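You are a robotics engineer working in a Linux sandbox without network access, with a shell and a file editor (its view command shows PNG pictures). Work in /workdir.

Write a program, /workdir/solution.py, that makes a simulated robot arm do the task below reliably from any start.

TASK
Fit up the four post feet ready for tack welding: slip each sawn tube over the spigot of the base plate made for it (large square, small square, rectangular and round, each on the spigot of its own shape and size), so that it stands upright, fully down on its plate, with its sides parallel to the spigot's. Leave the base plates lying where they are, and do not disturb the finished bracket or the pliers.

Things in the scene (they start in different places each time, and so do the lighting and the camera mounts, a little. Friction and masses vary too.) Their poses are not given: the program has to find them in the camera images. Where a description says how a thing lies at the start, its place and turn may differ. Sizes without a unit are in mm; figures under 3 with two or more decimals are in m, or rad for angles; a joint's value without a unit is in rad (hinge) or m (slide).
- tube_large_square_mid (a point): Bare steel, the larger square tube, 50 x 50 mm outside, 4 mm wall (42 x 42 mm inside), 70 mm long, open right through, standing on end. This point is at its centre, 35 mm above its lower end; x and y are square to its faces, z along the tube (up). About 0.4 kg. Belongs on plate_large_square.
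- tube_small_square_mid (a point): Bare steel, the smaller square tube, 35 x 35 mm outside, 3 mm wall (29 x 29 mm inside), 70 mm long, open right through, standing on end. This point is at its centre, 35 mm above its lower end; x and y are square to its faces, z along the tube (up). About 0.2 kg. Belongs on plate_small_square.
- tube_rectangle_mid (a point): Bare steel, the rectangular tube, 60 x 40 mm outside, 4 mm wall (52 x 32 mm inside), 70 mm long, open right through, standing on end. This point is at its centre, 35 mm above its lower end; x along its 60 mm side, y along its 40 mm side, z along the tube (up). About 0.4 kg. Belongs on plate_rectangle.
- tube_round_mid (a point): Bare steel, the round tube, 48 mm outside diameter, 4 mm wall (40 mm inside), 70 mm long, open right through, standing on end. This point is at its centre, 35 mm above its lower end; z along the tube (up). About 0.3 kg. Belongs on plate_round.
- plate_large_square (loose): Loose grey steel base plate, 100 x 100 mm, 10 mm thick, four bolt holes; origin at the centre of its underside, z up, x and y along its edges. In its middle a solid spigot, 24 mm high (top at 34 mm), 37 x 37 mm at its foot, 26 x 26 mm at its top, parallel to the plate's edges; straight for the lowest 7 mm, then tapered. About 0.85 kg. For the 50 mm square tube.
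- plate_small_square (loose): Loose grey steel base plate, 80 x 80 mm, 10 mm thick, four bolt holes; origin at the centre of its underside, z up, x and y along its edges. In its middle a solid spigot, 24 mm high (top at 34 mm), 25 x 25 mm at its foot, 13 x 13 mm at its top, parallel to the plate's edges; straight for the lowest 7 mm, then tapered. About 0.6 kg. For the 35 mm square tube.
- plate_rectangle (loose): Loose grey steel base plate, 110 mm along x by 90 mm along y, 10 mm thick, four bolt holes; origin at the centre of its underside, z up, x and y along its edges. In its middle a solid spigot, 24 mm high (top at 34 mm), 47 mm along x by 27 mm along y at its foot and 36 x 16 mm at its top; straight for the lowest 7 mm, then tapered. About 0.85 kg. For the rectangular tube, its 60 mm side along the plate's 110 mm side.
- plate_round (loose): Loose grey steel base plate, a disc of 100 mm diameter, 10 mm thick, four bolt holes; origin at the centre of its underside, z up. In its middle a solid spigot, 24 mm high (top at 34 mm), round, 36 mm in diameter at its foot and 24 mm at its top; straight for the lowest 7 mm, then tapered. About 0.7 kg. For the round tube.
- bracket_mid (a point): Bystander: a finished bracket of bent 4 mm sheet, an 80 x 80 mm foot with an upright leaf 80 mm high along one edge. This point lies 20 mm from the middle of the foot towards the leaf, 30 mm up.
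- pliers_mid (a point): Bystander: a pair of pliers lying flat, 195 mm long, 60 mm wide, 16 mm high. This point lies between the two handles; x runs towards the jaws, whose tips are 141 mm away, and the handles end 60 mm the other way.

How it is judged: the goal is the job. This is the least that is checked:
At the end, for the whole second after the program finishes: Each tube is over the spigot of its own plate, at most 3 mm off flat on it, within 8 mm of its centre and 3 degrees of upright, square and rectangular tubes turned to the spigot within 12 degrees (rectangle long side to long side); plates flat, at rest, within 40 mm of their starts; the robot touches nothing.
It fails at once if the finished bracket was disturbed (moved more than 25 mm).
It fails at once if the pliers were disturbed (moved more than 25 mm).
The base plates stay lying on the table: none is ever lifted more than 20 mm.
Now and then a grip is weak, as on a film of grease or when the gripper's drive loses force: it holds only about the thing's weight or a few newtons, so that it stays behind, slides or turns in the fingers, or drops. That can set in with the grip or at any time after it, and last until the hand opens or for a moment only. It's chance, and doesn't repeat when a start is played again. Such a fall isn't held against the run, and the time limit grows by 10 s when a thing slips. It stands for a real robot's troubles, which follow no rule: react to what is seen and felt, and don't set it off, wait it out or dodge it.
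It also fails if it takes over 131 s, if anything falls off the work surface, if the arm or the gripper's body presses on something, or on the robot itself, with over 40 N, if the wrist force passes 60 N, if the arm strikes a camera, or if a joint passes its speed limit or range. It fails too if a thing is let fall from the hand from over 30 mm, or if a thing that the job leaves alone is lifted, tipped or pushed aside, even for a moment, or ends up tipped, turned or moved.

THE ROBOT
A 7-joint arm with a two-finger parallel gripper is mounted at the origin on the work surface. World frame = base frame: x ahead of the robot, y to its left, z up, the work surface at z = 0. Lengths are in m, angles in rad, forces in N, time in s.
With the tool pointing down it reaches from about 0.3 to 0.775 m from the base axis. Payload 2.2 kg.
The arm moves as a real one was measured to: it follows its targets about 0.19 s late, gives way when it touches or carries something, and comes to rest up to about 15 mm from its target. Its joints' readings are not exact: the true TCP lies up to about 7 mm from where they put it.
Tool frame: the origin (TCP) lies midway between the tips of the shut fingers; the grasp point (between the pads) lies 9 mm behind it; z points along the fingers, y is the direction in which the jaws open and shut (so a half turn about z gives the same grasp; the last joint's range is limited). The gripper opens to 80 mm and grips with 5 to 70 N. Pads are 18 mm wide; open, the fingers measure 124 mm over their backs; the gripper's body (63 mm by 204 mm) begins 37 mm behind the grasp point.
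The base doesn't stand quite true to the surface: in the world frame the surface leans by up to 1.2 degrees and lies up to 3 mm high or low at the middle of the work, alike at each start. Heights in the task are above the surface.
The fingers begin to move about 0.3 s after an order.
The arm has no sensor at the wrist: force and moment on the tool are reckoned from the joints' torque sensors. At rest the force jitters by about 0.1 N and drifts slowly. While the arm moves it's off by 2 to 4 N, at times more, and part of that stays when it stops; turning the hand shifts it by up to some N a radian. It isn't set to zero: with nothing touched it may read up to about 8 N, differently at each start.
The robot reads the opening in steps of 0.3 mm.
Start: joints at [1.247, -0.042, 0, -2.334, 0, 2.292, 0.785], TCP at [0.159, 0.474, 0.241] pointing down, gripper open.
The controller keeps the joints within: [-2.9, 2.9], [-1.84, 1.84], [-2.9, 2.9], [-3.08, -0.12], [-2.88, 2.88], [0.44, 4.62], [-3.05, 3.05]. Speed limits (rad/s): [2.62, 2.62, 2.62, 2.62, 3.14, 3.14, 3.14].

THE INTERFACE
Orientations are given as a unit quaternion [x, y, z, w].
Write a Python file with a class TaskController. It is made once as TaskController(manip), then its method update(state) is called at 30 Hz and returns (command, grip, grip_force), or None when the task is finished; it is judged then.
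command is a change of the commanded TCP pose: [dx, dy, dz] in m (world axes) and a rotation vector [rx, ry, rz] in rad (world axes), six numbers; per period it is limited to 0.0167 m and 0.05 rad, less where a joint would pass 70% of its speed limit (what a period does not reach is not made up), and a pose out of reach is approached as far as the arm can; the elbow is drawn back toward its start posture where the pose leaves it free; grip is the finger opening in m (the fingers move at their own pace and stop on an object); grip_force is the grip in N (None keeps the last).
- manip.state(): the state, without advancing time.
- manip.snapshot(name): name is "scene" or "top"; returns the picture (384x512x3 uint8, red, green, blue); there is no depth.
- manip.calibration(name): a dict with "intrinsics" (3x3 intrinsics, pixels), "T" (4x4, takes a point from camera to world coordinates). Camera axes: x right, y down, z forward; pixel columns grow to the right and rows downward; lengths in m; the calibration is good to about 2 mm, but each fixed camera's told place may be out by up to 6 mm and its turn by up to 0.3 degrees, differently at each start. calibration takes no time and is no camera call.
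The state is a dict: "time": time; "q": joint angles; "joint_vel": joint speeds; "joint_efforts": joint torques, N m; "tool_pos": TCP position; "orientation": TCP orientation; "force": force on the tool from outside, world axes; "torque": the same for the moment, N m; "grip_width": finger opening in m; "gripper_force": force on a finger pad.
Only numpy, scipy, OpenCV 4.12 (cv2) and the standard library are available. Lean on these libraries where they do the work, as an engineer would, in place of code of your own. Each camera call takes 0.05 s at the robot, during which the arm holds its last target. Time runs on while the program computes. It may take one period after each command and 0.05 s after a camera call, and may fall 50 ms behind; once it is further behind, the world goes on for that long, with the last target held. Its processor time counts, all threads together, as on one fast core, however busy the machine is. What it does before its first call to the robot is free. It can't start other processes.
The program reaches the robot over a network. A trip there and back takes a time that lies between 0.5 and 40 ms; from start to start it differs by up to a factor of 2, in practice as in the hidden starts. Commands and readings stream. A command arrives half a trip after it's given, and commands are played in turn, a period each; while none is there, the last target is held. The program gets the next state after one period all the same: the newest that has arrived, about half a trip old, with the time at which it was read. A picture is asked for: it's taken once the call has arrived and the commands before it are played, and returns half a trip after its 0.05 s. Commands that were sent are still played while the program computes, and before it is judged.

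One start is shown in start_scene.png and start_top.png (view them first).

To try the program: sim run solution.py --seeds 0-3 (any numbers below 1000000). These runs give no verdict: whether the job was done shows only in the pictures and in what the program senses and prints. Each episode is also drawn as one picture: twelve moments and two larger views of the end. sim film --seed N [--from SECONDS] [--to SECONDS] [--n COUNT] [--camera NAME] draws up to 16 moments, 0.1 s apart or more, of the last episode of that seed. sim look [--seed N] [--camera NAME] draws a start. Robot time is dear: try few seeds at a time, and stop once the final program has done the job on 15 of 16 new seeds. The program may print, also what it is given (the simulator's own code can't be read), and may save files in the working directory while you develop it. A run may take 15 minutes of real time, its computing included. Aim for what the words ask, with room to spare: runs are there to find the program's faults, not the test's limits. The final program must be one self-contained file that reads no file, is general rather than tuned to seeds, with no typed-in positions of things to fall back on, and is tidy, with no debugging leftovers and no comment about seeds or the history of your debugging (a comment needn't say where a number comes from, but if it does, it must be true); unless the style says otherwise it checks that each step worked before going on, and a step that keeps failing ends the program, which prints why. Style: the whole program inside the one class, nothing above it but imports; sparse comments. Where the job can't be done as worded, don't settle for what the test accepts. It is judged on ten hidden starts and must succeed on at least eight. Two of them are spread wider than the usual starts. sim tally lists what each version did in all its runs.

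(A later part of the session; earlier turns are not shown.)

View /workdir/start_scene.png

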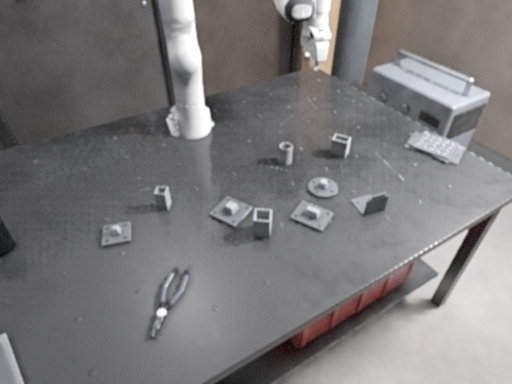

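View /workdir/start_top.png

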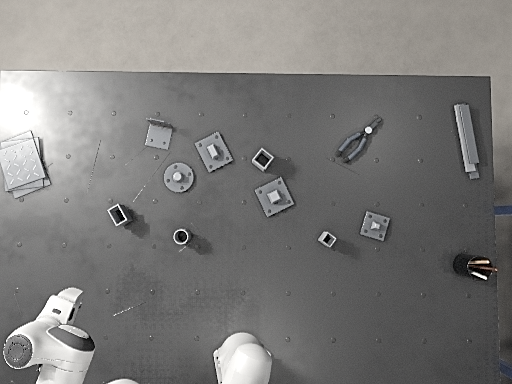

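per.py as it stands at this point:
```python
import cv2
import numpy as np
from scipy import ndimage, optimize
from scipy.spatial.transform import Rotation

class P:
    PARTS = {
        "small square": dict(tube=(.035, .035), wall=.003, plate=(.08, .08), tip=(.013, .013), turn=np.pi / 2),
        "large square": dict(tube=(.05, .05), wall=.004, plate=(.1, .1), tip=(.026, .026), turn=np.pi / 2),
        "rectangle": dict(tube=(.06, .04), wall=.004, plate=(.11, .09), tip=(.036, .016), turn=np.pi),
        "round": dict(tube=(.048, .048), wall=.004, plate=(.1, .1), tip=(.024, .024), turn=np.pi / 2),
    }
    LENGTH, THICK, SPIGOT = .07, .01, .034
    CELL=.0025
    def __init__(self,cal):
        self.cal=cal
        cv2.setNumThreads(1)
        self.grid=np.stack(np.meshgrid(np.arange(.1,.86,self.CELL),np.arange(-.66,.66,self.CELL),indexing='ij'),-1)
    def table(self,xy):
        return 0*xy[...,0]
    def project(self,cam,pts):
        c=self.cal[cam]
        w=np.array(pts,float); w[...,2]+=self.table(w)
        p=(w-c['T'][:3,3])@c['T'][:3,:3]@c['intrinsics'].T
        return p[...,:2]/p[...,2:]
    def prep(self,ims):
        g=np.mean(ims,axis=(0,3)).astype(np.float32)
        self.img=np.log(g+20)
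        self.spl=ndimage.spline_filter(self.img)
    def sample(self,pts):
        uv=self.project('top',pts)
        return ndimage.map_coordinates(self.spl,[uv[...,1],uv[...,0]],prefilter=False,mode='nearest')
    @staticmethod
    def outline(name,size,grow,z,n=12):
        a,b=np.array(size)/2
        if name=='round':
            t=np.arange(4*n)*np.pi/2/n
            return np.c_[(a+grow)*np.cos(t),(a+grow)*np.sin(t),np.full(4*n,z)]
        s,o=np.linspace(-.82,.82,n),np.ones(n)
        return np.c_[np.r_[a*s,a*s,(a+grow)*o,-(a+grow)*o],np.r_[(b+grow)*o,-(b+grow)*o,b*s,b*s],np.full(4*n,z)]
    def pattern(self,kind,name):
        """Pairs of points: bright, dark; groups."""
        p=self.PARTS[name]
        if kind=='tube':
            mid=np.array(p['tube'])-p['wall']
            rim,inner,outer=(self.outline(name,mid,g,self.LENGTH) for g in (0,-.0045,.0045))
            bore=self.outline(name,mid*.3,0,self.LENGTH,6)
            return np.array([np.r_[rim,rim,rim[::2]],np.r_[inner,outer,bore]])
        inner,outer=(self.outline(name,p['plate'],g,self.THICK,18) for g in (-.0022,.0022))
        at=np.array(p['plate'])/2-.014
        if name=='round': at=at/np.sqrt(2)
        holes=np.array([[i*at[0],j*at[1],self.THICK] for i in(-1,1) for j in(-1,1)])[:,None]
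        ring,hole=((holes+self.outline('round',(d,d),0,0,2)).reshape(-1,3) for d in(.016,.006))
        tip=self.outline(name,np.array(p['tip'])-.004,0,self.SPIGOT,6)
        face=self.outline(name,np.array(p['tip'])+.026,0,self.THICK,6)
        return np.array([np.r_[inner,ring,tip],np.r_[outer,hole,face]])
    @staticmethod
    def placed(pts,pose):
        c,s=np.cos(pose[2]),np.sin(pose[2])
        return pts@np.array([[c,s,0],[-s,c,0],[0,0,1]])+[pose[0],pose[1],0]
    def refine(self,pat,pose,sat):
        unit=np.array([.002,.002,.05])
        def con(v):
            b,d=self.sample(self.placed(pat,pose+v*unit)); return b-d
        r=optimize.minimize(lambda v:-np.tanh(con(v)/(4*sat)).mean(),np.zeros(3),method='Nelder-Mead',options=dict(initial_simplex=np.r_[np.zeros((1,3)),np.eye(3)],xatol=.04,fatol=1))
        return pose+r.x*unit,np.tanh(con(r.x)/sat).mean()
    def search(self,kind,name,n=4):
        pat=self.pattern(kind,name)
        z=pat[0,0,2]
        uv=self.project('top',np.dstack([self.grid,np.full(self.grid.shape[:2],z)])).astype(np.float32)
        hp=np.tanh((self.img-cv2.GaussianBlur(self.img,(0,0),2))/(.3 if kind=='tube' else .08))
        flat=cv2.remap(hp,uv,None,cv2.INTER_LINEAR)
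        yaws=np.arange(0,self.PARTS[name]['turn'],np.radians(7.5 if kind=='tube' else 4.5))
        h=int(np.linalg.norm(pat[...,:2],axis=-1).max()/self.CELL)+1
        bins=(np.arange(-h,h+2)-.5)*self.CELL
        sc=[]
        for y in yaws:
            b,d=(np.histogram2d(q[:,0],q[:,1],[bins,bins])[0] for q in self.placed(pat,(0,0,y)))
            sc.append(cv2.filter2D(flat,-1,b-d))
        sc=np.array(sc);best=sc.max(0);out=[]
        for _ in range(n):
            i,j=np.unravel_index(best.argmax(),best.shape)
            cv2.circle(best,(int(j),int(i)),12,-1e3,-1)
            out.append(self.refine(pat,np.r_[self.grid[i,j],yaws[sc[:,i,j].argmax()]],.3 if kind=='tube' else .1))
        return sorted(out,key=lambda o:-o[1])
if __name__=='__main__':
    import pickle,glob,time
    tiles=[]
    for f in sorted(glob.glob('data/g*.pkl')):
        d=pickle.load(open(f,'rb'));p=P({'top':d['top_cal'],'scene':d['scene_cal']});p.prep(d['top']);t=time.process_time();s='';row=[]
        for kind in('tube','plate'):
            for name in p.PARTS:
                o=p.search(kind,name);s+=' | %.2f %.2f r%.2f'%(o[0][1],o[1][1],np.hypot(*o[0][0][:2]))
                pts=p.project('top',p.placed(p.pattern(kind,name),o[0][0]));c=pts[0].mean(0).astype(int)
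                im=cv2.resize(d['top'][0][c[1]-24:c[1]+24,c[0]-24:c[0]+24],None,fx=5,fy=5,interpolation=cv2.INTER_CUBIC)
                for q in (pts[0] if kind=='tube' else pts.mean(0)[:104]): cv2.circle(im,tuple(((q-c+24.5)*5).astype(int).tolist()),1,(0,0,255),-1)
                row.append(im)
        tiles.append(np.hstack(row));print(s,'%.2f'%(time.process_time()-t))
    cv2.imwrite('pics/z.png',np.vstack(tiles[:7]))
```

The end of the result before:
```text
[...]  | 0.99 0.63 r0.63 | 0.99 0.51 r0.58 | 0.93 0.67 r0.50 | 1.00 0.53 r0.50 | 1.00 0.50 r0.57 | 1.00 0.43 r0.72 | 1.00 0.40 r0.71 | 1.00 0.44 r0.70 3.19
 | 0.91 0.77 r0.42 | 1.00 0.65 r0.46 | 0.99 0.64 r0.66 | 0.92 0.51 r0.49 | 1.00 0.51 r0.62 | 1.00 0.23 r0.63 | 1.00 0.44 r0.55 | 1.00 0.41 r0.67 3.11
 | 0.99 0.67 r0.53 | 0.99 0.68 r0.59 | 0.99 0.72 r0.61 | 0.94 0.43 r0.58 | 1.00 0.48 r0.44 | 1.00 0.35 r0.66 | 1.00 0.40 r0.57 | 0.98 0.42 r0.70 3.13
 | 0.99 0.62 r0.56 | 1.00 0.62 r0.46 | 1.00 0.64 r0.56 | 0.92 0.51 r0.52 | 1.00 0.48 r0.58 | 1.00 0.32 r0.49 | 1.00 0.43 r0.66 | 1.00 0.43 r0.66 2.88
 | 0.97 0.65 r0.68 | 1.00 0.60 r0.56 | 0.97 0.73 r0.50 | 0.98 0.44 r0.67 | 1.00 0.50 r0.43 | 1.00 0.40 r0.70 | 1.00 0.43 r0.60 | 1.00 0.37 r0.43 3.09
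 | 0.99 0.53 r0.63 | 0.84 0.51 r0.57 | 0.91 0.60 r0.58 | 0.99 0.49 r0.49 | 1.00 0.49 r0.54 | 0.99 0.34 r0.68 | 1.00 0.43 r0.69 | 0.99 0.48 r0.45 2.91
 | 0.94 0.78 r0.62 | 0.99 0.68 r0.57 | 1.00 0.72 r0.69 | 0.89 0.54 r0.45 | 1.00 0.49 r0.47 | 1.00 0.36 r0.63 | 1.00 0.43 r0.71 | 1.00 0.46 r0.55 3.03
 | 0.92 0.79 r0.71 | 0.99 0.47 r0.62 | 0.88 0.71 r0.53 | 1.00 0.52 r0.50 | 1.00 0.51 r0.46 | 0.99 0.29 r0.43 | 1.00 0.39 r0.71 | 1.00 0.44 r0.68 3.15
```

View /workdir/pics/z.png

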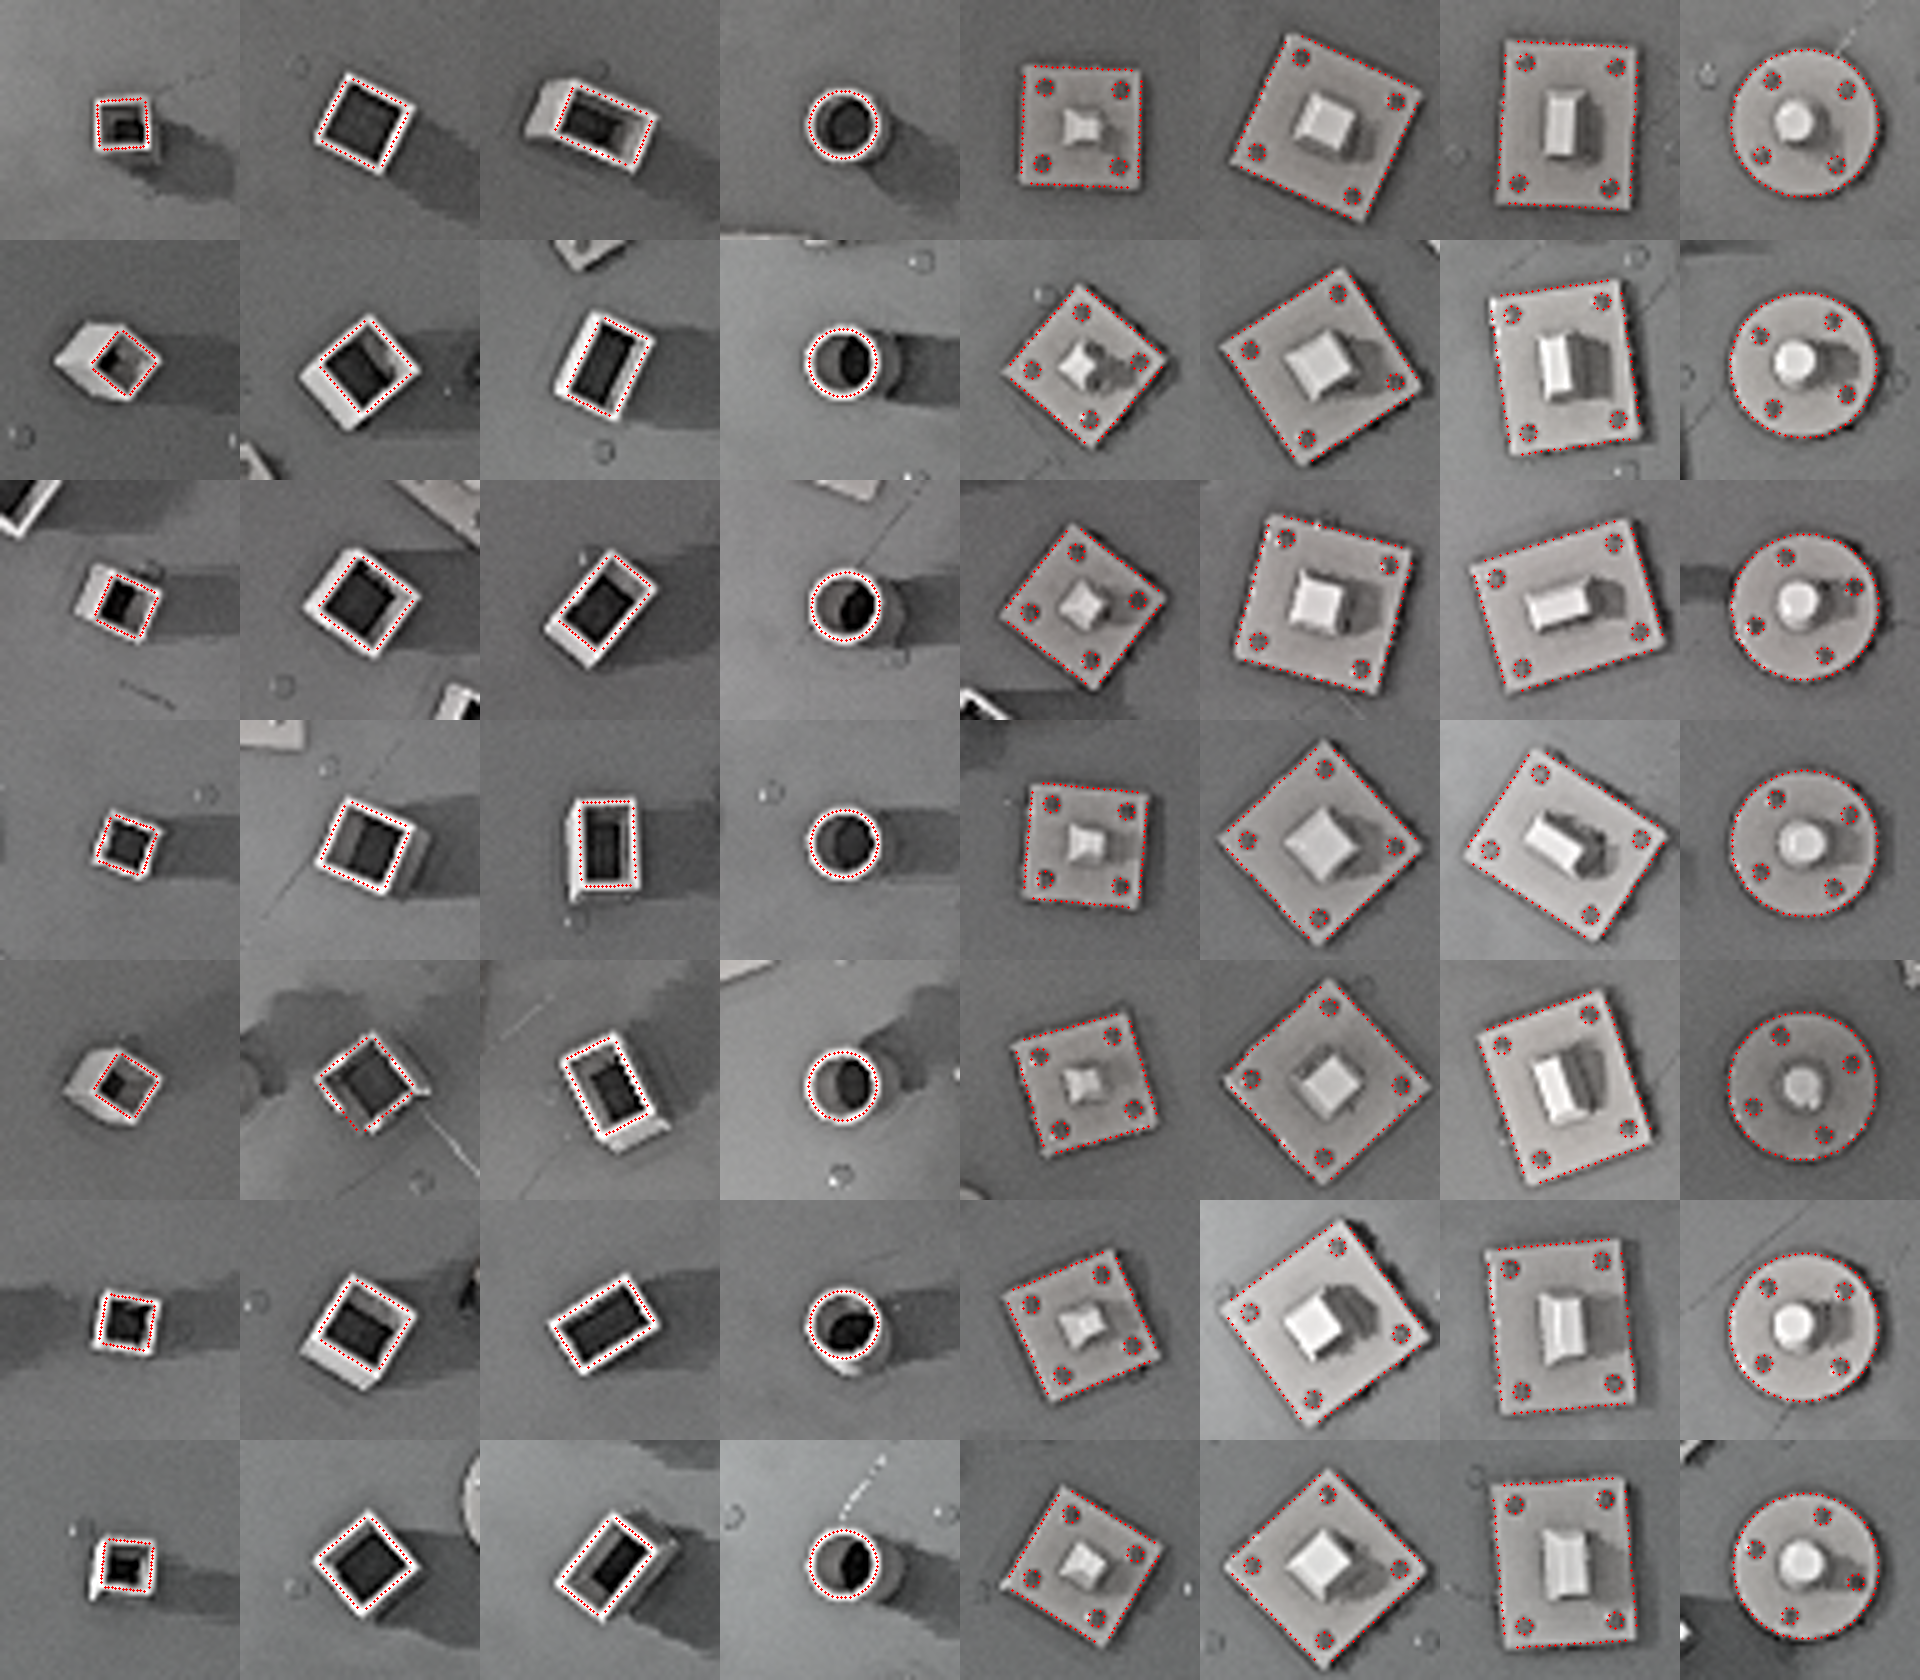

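```bash
cd /workdir; cat > tilt.py <<'E'
from per import *
import pickle,glob
R=[]
for k,f in enumerate(sorted(glob.glob('data/g*.pkl'))):
    d=pickle.load(open(f,'rb'));p=P({'top':d['top_cal']});p.prep(d['top']);s=P({'top':d['scene_cal']});s.prep(d['scene'])
    for kind in('tube','plate'):
        for name in p.PARTS:
            pose=p.search(kind,name,2)[0][0];pat=p.pattern(kind,name)
            c=[(np.tanh(np.subtract(*s.sample(s.placed(pat,pose+[a,b,0])))/.2).mean(),a,b) for a in np.arange(-.03,.03,.003) for b in np.arange(-.03,.03,.003)]
            _,a,b=max(c);ps,sc=s.refine(pat,pose+[a,b,0],.1)
            z=pat[0,0,2];o1=d['top_cal']['T'][:3,3];o2=d['scene_cal']['T'][:3,3]
            u=np.r_[pose[:2],z]-o1;v=np.r_[ps[:2],z]-o2
            t=np.linalg.lstsq(np.c_[u,-v],o2-o1,rcond=None)[0];X=o1+t[0]*u;Y=o2+t[1]*v
            n=np.cross(u,v);n/=np.linalg.norm(n)
            R.append([k,X[0],X[1],X[2]-z,(X-Y)@n,sc])
    r=np.array(R[-8:]);print(np.round(r[:,3]*1e3,1),np.round(r[:,4]*1e3,1))
R=np.array(R);A=np.c_[np.eye(16)[R[:,0].astype(int)],R[:,1]-.5,R[:,2]]
r=optimize.least_squares(lambda c:A@c-R[:,3],np.zeros(18),loss='soft_l1',f_scale=.001);print(r.x[:16].mean(),r.x[:16].std(),r.x[16:],np.std(r.fun))
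E
OMP_NUM_THREADS=1 python3 tilt.py
sed '/^if __name__/,$d' per.py > e1.py; cat >> e1.py <<'E'
import pickle
class TaskController(P):
    def __init__(s,m):
        P.__init__(s,{c:m.calibration(c) for c in('top','scene')});s.m=m;s.g=s.run();s.log=[];s.grip=.08;s.gf=40;s.cp=None;s.tag='';s.ims=[]
    def update(s,st):
        s.st=st;s.p=st['tool_pos'];s.R=Rotation.from_quat(st['orientation'])
        if s.cp is None: s.cp=s.p.copy();s.cR=s.R
        p0,R0=s.cp.copy(),s.cR
        try: next(s.g)
        except StopIteration:
            pickle.dump((s.log,s.ims,s.cal),open('/workdir/data/e%d.pkl'%(int(s.cal['top']['T'][0,3]*1e7)%100000),'wb'));return None
        s.log.append((st,s.cp.copy(),s.cR.as_quat(),s.tag))
        return np.r_[s.cp-p0,(s.cR*R0.inv()).as_rotvec()],s.grip,s.gf
    def down(s,y): return Rotation.from_euler('xz',[np.pi,y])
    def move(s,p,R,v=.4):
        p0,R0=s.cp.copy(),s.cR;w=(R*R0.inv()).as_rotvec();p=np.array(p)
        n=int(max(np.linalg.norm(p-p0)/v,np.linalg.norm(w)/1.3,.3)*1.57*30)
        for i in range(1,n+1):
            u=.5-.5*np.cos(np.pi*i/n);s.cp=p0+u*(p-p0);s.cR=Rotation.from_rotvec(u*w)*R0;yield
    def wait(s,t):
        for _ in range(int(t*30)): yield
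    def servo(s,p,R,t):
        for _ in range(int(t*30)):
            s.cp=s.cp+.07*(p-s.p);s.cR=Rotation.from_rotvec(.07*(R*s.R.inv()).as_rotvec())*s.cR;yield
    def look(s):
        im=[s.m.snapshot('top') for _ in range(2)];s.ims.append((im[0],s.m.snapshot('scene')));s.prep(im)
        return {n:s.search('tube',n,2)[0][0] for n in s.PARTS}
    def run(s):
        np.set_printoptions(precision=1,suppress=True)
        yield from s.move([.3,.2,.3],s.down(.6));yield from s.move([.3,0,.3],s.down(0));yield from s.wait(.5)
        T=s.look();H={}
        for n,t in T.items():
            az=np.arctan2(t[1],t[0]);y=(t[2]-az)%(np.pi/2)+az;H[n]=[]
            for yy in(y,y-np.pi/2):
                R=s.down(yy);p=np.r_[t[:2],.11]
                yield from s.move(p,R);yield from s.wait(.8)
                print(n,'open loop',(s.p-p)*1e3,np.degrees((s.R*R.inv()).as_rotvec()),s.st['force'])
                yield from s.servo(p,R,1.2)
                yield from s.move(s.cp-[0,0,.065],s.cR);yield from s.wait(.5);p=p-[0,0,.065]
                print('  down',(s.p-p)*1e3,np.degrees((s.R*R.inv()).as_rotvec()))
                yield from s.servo(p,R,1.2)
                print('  servo',(s.p-p)*1e3,np.degrees((s.R*R.inv()).as_rotvec()))
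                s.grip=0;yield from s.wait(1.4);H[n].append((s.p.copy(),s.R.as_matrix()[:,1]));print('  grip',s.st['grip_width'],s.st['gripper_force'],s.st['force'])
                s.grip=.08;yield from s.wait(1)
                yield from s.move(s.cp+[0,0,.085],s.cR)
        yield from s.move([.3,0,.3],s.down(0));yield from s.wait(.5)
        U=s.look()
        for n in T:
            A=np.array([a[:2] for p,a in H[n]]);b=np.array([a[:2]@(p[:2]-U[n][:2]) for p,a in H[n]])
            print(n,U[n][:2]*1e3,'offset',np.linalg.solve(A,b)*1e3,'yaw',np.degrees((np.arctan2(A[1,1],A[1,0])-U[n][2]+np.pi/4)%(np.pi/2)-np.pi/4))
E
time sim run e1.py --seeds 0-3
```

```text
[-4.   0.6  6.3 -2.   4.8  0.8 -1.  -5.4] [5.6 4.2 2.2 5.1 3.3 4.6 5.2 6.3]
[ 5.3 -1.5  0.5 -6.2 -5.5 -2.1 -8.5 -7.7] [-6.6 -4.5 -5.2 -1.4 -2.9 -4.1 -0.1 -1.4]
[10.7  8.   2.7 -2.4  6.3  1.8  1.9 -3.9] [-4.8 -4.6 -3.6 -5.4 -3.7 -4.7 -5.7 -4. ]
[-3.  -6.6 -4.9 -4.3 -3.8 -0.9 -7.  -3.1] [-5.9 -5.7 -5.4 -5.1 -4.8 -4.8 -5.3 -5.2]
[ 2.6 -1.5 -7.1 -3.4 -3.1 -0.5 -6.7 -2.6] [-4.6 -3.7 -3.2 -4.  -4.  -3.3 -3.2 -4. ]
[11.2  9.8 11.3  6.6 12.1 12.3 14.3  7. ] [5.3 4.2 3.4 3.2 4.9 3.5 4.5 3.3]
[ -6.4  -6.3  -5.6  -8.1  -3.4 -11.6   0.9  -7. ] [2.4 1.  1.8 1.2 2.1 1.5 2.1 1.6]
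[ -2.5 -10.8  -5.4  -4.   -8.8  -7.3  -0.4 -10.6] [ 0.2 -0.9  2.1  0.3 -0.9 -0.2  0.3  0.7]
[-16.3 -17.1  -9.8 -14.4 -13.3  -9.2 -20.1 -13.1] [2.1 1.7 1.7 1.7 2.2 2.6 4.  2.4]
[ 1.  -2.9 -6.5 -1.5 -5.  -3.6 -5.1 -5.6] [3.9 2.2 1.5 2.7 2.1 2.9 2.4 4.1]
[-14.3 -14.7 -14.8 -11.5 -13.9 -14.6 -15.2 -18.1] [3.4 4.4 5.8 6.2 5.6 7.5 4.8 3.9]
[5.3 6.4 5.8 8.5 5.6 7.3 3.9 9.8] [4.5 5.4 4.2 2.  3.8 3.5 4.3 0.9]
[-4.6 -3.7  0.4 -4.9 -1.7 -0.4 -5.4 -3. ] [-1.8  0.7 -0.4  0.8  0.4 -0.1 -0.9 -0.4]
[ 0.8  3.2  1.2  2.9  0.2 -2.6  1.5  3. ] [-1.7  0.4 -0.1 -0.5 -0.2 -2.   1.1  0.1]
[5.7 3.1 1.7 6.4 3.1 1.3 6.5 3.8] [-0.3  2.4  2.  -0.6  0.8  2.4 -1.1  1.1]
[-10.1 -16.2  -8.9 -11.2 -14.5  -5.2  -8.4 -17.3] [-4.7 -2.1 -4.3 -4.1 -2.6 -5.3 -4.4 -2.5]
-0.0024829480894392993 0.006579591621509225 [-0.01533527 -0.00861681] 0.0012658114164164494
seed 0: ran (78.88 s, 0.53 s of it while the program computed)
  peaks (forces smoothed over 0.04 s; joint_speed as a share of its limit): {'wrist_N': 2.47, 'joint_speed': 0.59}
  printed:
    small square open loop [-3.8  1.6 -4.2] [-0.   1.1 -0.3] [ 5.6 -5.1 -4.2]
      down [-3.  -0.5  3.5] [-0.5 -0.2  0.4]
      servo [ 0.3  0.2 -0. ] [ 0.1 -0.2 -0.1]
      grip 0.034643 39.857250452041626 [ 5.2 -3.9 -1.4]
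    small square open loop [-2.1  0.5  1. ] [-0.2  1.2  0.7] [  0.8 -11.3  -2. ]
      down [-3.3  0.4 -3.5] [-0.2 -0.1 -0.1]
      servo [ 1.4 -0.  -0.9] [-0.  -0.6 -0. ]
      grip 0.034643 39.86231982707977 [-0.6 -9.8 -3.7]
    large square open loop [-3.   1.6 -1.7] [-0.3 -0.4 -0.4] [ 2.3  1.4 -3.9]
      down [-1.6  0.7 -1.6] [0.6 1.3 0. ]
      servo [ 2.2 -0.6 -1.9] [ 0. -0.  0.]
      grip 0.049735 39.98522400856018 [ 2.7  1.3 -2.6]
    large square open loop [-4.1  3.3 -0.8] [0.3 0.5 0.4] [ 4.4 -6.9 -1.4]
      down [ 1.7 -1.  -3. ] [-0.3 -0.1 -0. ]
      servo [ 2.8 -0.9 -1.7] [-0.1 -0.3 -0. ]
      grip 0.049735 39.82750475406647 [ 5.2 -7.3 -4.6]
    rectangle open loop [ 1.3  1.3 -4.8] [ 0.2  1.3 -0.7] [ 4.6  1.5 -3.1]
      down [-7.   0.2  3.3] [ 0.6 -0.3 -0.1]
      servo [ 1.2 -0.1 -0.9] [-0.  -0.5  0.1]
      grip 0.059682 39.997485280036926 [ 2.5 -0.3 -1.7]
    rectangle open loop [-2.  -1.   1.3] [-0.6  1.2  0.8] [ 5.3 -9.5 -2.9]
      down [-3.1  0.1 -3.7] [-0.1 -0.1 -0.5]
      servo [ 1.4  1.  -1.3] [ 0.3 -0.6 -0.6]
      grip 0.039788 39.78820323944092 [ 3.9 -9.2 -3.2]
    round open loop [-2.8 -1.3 -1.8] [-0.1 -0.6 -0.5] [ 2.8  2.  -3.7]
      down [-1.8 -0.3 -1.5] [-0.2  1.4  0. ]
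      servo [ 2.2  0.6 -1.7] [ 0. -0.  0.]
      grip 0.046647999999999995 39.75833660730132 [ 2.5  2.  -1.5]
    round open loop [-4.6 -0.1 -1.2] [-0.   0.5  0.4] [ 5.5 -8.4 -2. ]
      down [ 0.9 -0.1 -1.9] [-0.2 -0.  -0. ]
      servo [ 1.5  0.3 -1.7] [-0.  0. -0.]
      grip 0.047677 39.94591539376415 [ 5.3 -8.2 -3.1]
    small square [ 510.8 -101.9] offset [-1.1 -5.1] yaw 1.1028091032313605
    large square [ 632.3 -205.3] offset [-1.5 -5.5] yaw 0.0026354577456707802
    rectangle [499.   46.1] offset [-1.3 -2.5] yaw 0.5029496049068971
    round [667.2 162.1] offset [-0.9 -2.3] yaw 34.26344911604422
seed 1: ran (77.78 s, 0.53 s of it while the program computed)
  peaks (forces smoothed over 0.04 s; joint_speed as a share of its limit): {'wrist_N': 37.47, 'joint_speed': 0.59}
  printed:
    small square open loop [-3.5  2.2 -4.3] [ 0.2  1.  -0.7] [-5.6 -2.9 -0.7]
      down [-3.2 -0.3  3.4] [-0.5 -0.2  0.4]
      servo [ 0.2  0.  -0. ] [-0.  -0.2 -0. ]
      grip 0.034643 39.94533061981201 [-4.5 -3.1  2.8]
    small square open loop [-2.1  0.6  1. ] [-0.1  1.2  0.7] [-5.3  2.7  0.7]
      down [-3.4  0.2 -3.4] [-0.3 -0.1 -0.1]
      servo [ 1.3 -0.2 -0.8] [-0.1 -0.6  0. ]
      grip 0.034985999999999996 39.79277014732361 [-10.   3.  -0.]
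    large square open loop [-3.2  0.2 -1.2] [-0.1 -0.6 -0.5] [-3.4 -2.7  0.3]
      down [ 0.5 -3.9 25.3] [-0.5  0.6 -0.2]
      servo [ 2.6  8.3 -6.8] [0.6 0.  0.6]
      grip 0.074088 34.202322609198745 [-5.5 -6.6 21.2]
    large square open loop [ 3.1  0.3 -7.7] [-0.3 -0.2  0.5] [-7.4  2.  -1.9]
      down [-11.2  -0.3   6.7] [-0.   1.2 -0. ]
      servo [ 1.3 -0.1  4.4] [ 0.  -0.3 -0. ]
      grip 0.000343 4.476009926002007 [-10.9   3.2   8.9]
    rectangle open loop [-3.2  1.2 -1. ] [-0.2 -0.5 -0.5] [-0.5 -0.7  0.5]
      down [-1.5  0.4 -0.9] [0.5 1.4 0. ]
      servo [ 1.6 -0.3 -1.5] [0. 0. 0.]
      grip 0.039788 39.95544791221619 [ 0.2 -3.6 -0.7]
    rectangle open loop [-4.4  2.3 -0.3] [0.1 0.5 0.5] [-6.  -2.3  2.5]
      down [ 1.9 -1.  -3.4] [-0.3 -0.  -0. ]
      servo [ 3.5 -0.9 -1.2] [-0.1 -0.3 -0. ]
      grip 0.059682 39.875412583351135 [-7.4 -1.  -0.9]
    round open loop [ 0.6  1.2 -1.4] [ 1.1  0.5 -1. ] [-4.4 -2.  -0.9]
      down [ 1.  -4.5 29.3] [-1.8 -1.7  0.1]
      servo [ -9.9  12.1 -32.8] [1.5 2.4 0.8]
      grip 0.058996 37.56149430284495 [-1.6 -2.6 -4.2]
    round open loop [-0.8  2.4  0.6] [0.4 0.6 0.6] [-7.9  1.1 -1.4]
      down [-2.9  1.7 -3.5] [-0.3  0.1  0. ]
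      servo [ 1.1 -0.8 -0.7] [-0.4 -0.5  0. ]
      grip 0.000343 2.133161511592192 [-6.6  1.8  4.4]
    small square [515.4 -88.4] offset [  7.5 -13. ] yaw -0.5863424676604174
    large square [ 586.6 -136.3] offset [ 11.3 163.8] yaw -36.872148155614305
    rectangle [ 587.5 -143.5] offset [  6.6 -13.6] yaw 0.14373439479074948
    round [ 592.  -138.3] offset [-141.8 -217.6] yaw -14.511903293655811
seed 2: ran (78.52 s, 0.5 s of it while the program computed)
  peaks (forces smoothed over 0.04 s; joint_speed as a share of its limit): {'wrist_N': 4.71, 'joint_speed': 0.54}
  printed:
    small square open loop [-1.4  2.4 -4.7] [ 0.  -0.2 -0.2] [-0.8 -1.7 -1.4]
      down [-5.6  2.6  4.9] [ 0.6  1.3 -0. ]
      servo [-1.   0.4 -0.3] [-0.  0.  0.]
      grip 0.034643 39.84384477138519 [-2.5 -1.6 -1.5]
    small square open loop [-0.2  1.7 -0.7] [0.1 0.3 0.5] [-2.5 -0.7 -2.4]
      down [-2.7  1.   1.5] [-0.2 -0.  -0. ]
      servo [-0.3  0.2  1. ] [-0.1 -0.2  0. ]
      grip 0.034985999999999996 27.36920803785324 [-3.6  0.4 -1.8]
    large square open loop [-1.9 -1.9 -2.4] [ 0.  -0.5 -0.4] [-0.4 -0.8 -0.4]
      down [-3.6 -2.2  2.9] [-0.7  1.3  0. ]
      servo [ 1.   0.6 -0.2] [0. 0. 0.]
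      grip 0.049735 39.99714732170105 [-2.  -3.9  2.9]
    large square open loop [-1.8 -2.1  0.1] [-0.5  0.2  0.6] [-4.  -2.4 -1.3]
      down [ 1.1 -0.  -1.8] [-0.2 -0.2 -0. ]
      servo [ 1.3  0.7 -1.6] [ 0.1 -0.1  0. ]
      grip 0.050078 10.142918676137924 [-2.1 -1.4 -3.1]
    rectangle open loop [-2.7 -1.5 -1.6] [ 0.4 -0.5 -0.9] [-1.1 -1.4 -3.8]
      down [-1.4 -1.4 -1.5] [-0.8  1.2  0.2]
      servo [ 2.   0.7 -1.5] [ 0. -0.  0.]
      grip 0.039788 39.898075461387634 [-1.3 -1.3 -0.4]
    rectangle open loop [-4.3 -0.2 -1.5] [-0.1  0.4  0.4] [-2.5  0.7 -1.6]
      down [ 0.1 -0.2 -1.2] [-0.2  0.2 -0. ]
      servo [ 0.9  0.2 -0.9] [-0.   0.1 -0. ]
      grip 0.059682 39.941954612731934 [-3.1 -0.9 -2.5]
    round open loop [ 1.8  0.4 -4.4] [ 0.4  1.3 -0.4] [ 0.5 -0.4 -2.4]
      down [-5.9  3.1  3.4] [ 0.3 -0.5 -0.2]
      servo [ 1.1 -0.2 -0.9] [-0.  -0.5 -0. ]
      grip 0.046991 39.45729070255766 [ 0.7 -0.1 -0.8]
    round open loop [-1.9  0.1  1.8] [-0.   1.1  1. ] [-0.9 -1.8 -1.9]
      down [-2.8  1.5 -3.4] [-0.1 -0.1 -0.6]
      servo [ 1.4  0.1 -1.3] [-0.1 -0.5 -0.4]
      grip 0.047334 39.927455198485404 [-2.6  0.4 -0.6]
    small square [ 573.5 -238.4] offset [-5.3 -4. ] yaw -1.0070962665204637
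    large square [502.  271.6] offset [-4.3 -0.6] yaw -0.47847540667813454
    rectangle [667.7 190.1] offset [-3.6 -2.3] yaw -0.11959840235890033
    round [ 432.2 -146.9] offset [-3.8 -3.1] yaw -44.44771944125964
seed 3: ran (81.02 s, 0.53 s of it while the program computed)
  peaks (forces smoothed over 0.04 s; joint_speed as a share of its limit): {'wrist_N': 4.96, 'joint_speed': 0.48}
  printed:
    small square open loop [-0.3  2.9 -5.4] [-0.3 -0.2  0.4] [ 2.1 -1.4  0.3]
      down [-3.7  5.4  4.7] [ 1.2  0.8 -0. ]
      servo [-0.7  0.9 -0.2] [0. 0. 0.]
      grip 0.034985999999999996 39.68575358390808 [-0.6  0.5  1.2]
    small square open loop [ 0.9  2.5 -1.1] [0.3 0.2 0.5] [-3.  -0.1  0.4]
      down [-1.5  1.8  2.2] [-0.1  0.1 -0. ]
      servo [-0.3  0.4  1.1] [-0.1 -0.1  0. ]
      grip 0.034643 39.99309718608856 [-1.4 -0.4  2.3]
    large square open loop [-2.5  1.5 -3.3] [-0.2 -0.2 -0.4] [0.4 0.6 0.5]
      down [-4.4  1.4  2.3] [0.4 1.3 0. ]
      servo [ 0.8 -0.3 -0.1] [0. 0. 0.]
      grip 0.049735 39.95607018470764 [-0.4 -0.1  4. ]
    large square open loop [-0.3  2.1 -1.1] [0.1 0.1 0.5] [ 1.  -1.7 -0.3]
      down [-2.5  0.9  2.1] [-0.   0.2 -0. ]
      servo [-1.1  0.4  1.4] [0.1 0.1 0. ]
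      grip 0.049735 39.84921991825104 [-0.5 -1.4  0.6]
    rectangle open loop [ 1.3  0.3 -4.2] [ 0.3  1.4 -0.3] [ 1.3 -0.5 -0.1]
      down [-5.5  3.5  3.7] [ 0.6 -0.7 -0.3]
      servo [ 1.  -0.6 -0.9] [-0.1 -0.4  0.3]
      grip 0.059682 39.961389899253845 [ 0.8 -0.   2.4]
    rectangle open loop [-2.   0.   1.9] [-0.   1.1  1. ] [ 0.9 -1.6  0.4]
      down [-2.6  1.8 -3.3] [-0.1 -0.  -0.5]
      servo [ 1.4  0.2 -1.3] [-0.1 -0.5 -0.5]
      grip 0.039788 23.94210398197174 [-1.1 -2.2  0.6]
    round open loop [-1.4 -2.3 -1.8] [ 0.2 -0.5 -0.4] [1.2 1.  0.6]
      down [-2.6 -1.6  1.1] [-0.7  1.3 -0.1]
      servo [0.5 0.4 0.4] [0. 0. 0.]
      grip 0.047677 39.9986432120204 [-1.6 -1.9  4.6]
    round open loop [-2.1 -3.5  0.4] [-0.6  0.2  0.7] [ 2.6 -1.3  1.5]
      down [ 1.9  0.9 -3.4] [-0.1 -0.2 -0.1]
      servo [ 2.9  2.2 -1.3] [ 0.2 -0.2 -0. ]
      grip 0.046991 39.96640403371657 [ 1.1 -3.4 -0.2]
    small square [ 405.5 -504.5] offset [0.1 2.8] yaw -1.827578286232674
    large square [ 655.8 -230.7] offset [1.5 0.9] yaw -0.3000542701850836
    rectangle [ 410.  -151.2] offset [2.2 2.2] yaw 0.28084706771701
    round [429.2 329.3] offset [2.9 6.1] yaw 6.444214875426026
seed 0 drawn, picture: /workdir/pics/film_22_0.png
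seed 1 drawn, picture: /workdir/pics/film_22_1.png
seed 2 drawn, picture: /workdir/pics/film_22_2.png
seed 3 drawn, picture: /workdir/pics/film_22_3.png
4 run

real	3m37.544s
user	0m0.069s
sys	0m0.018s
```

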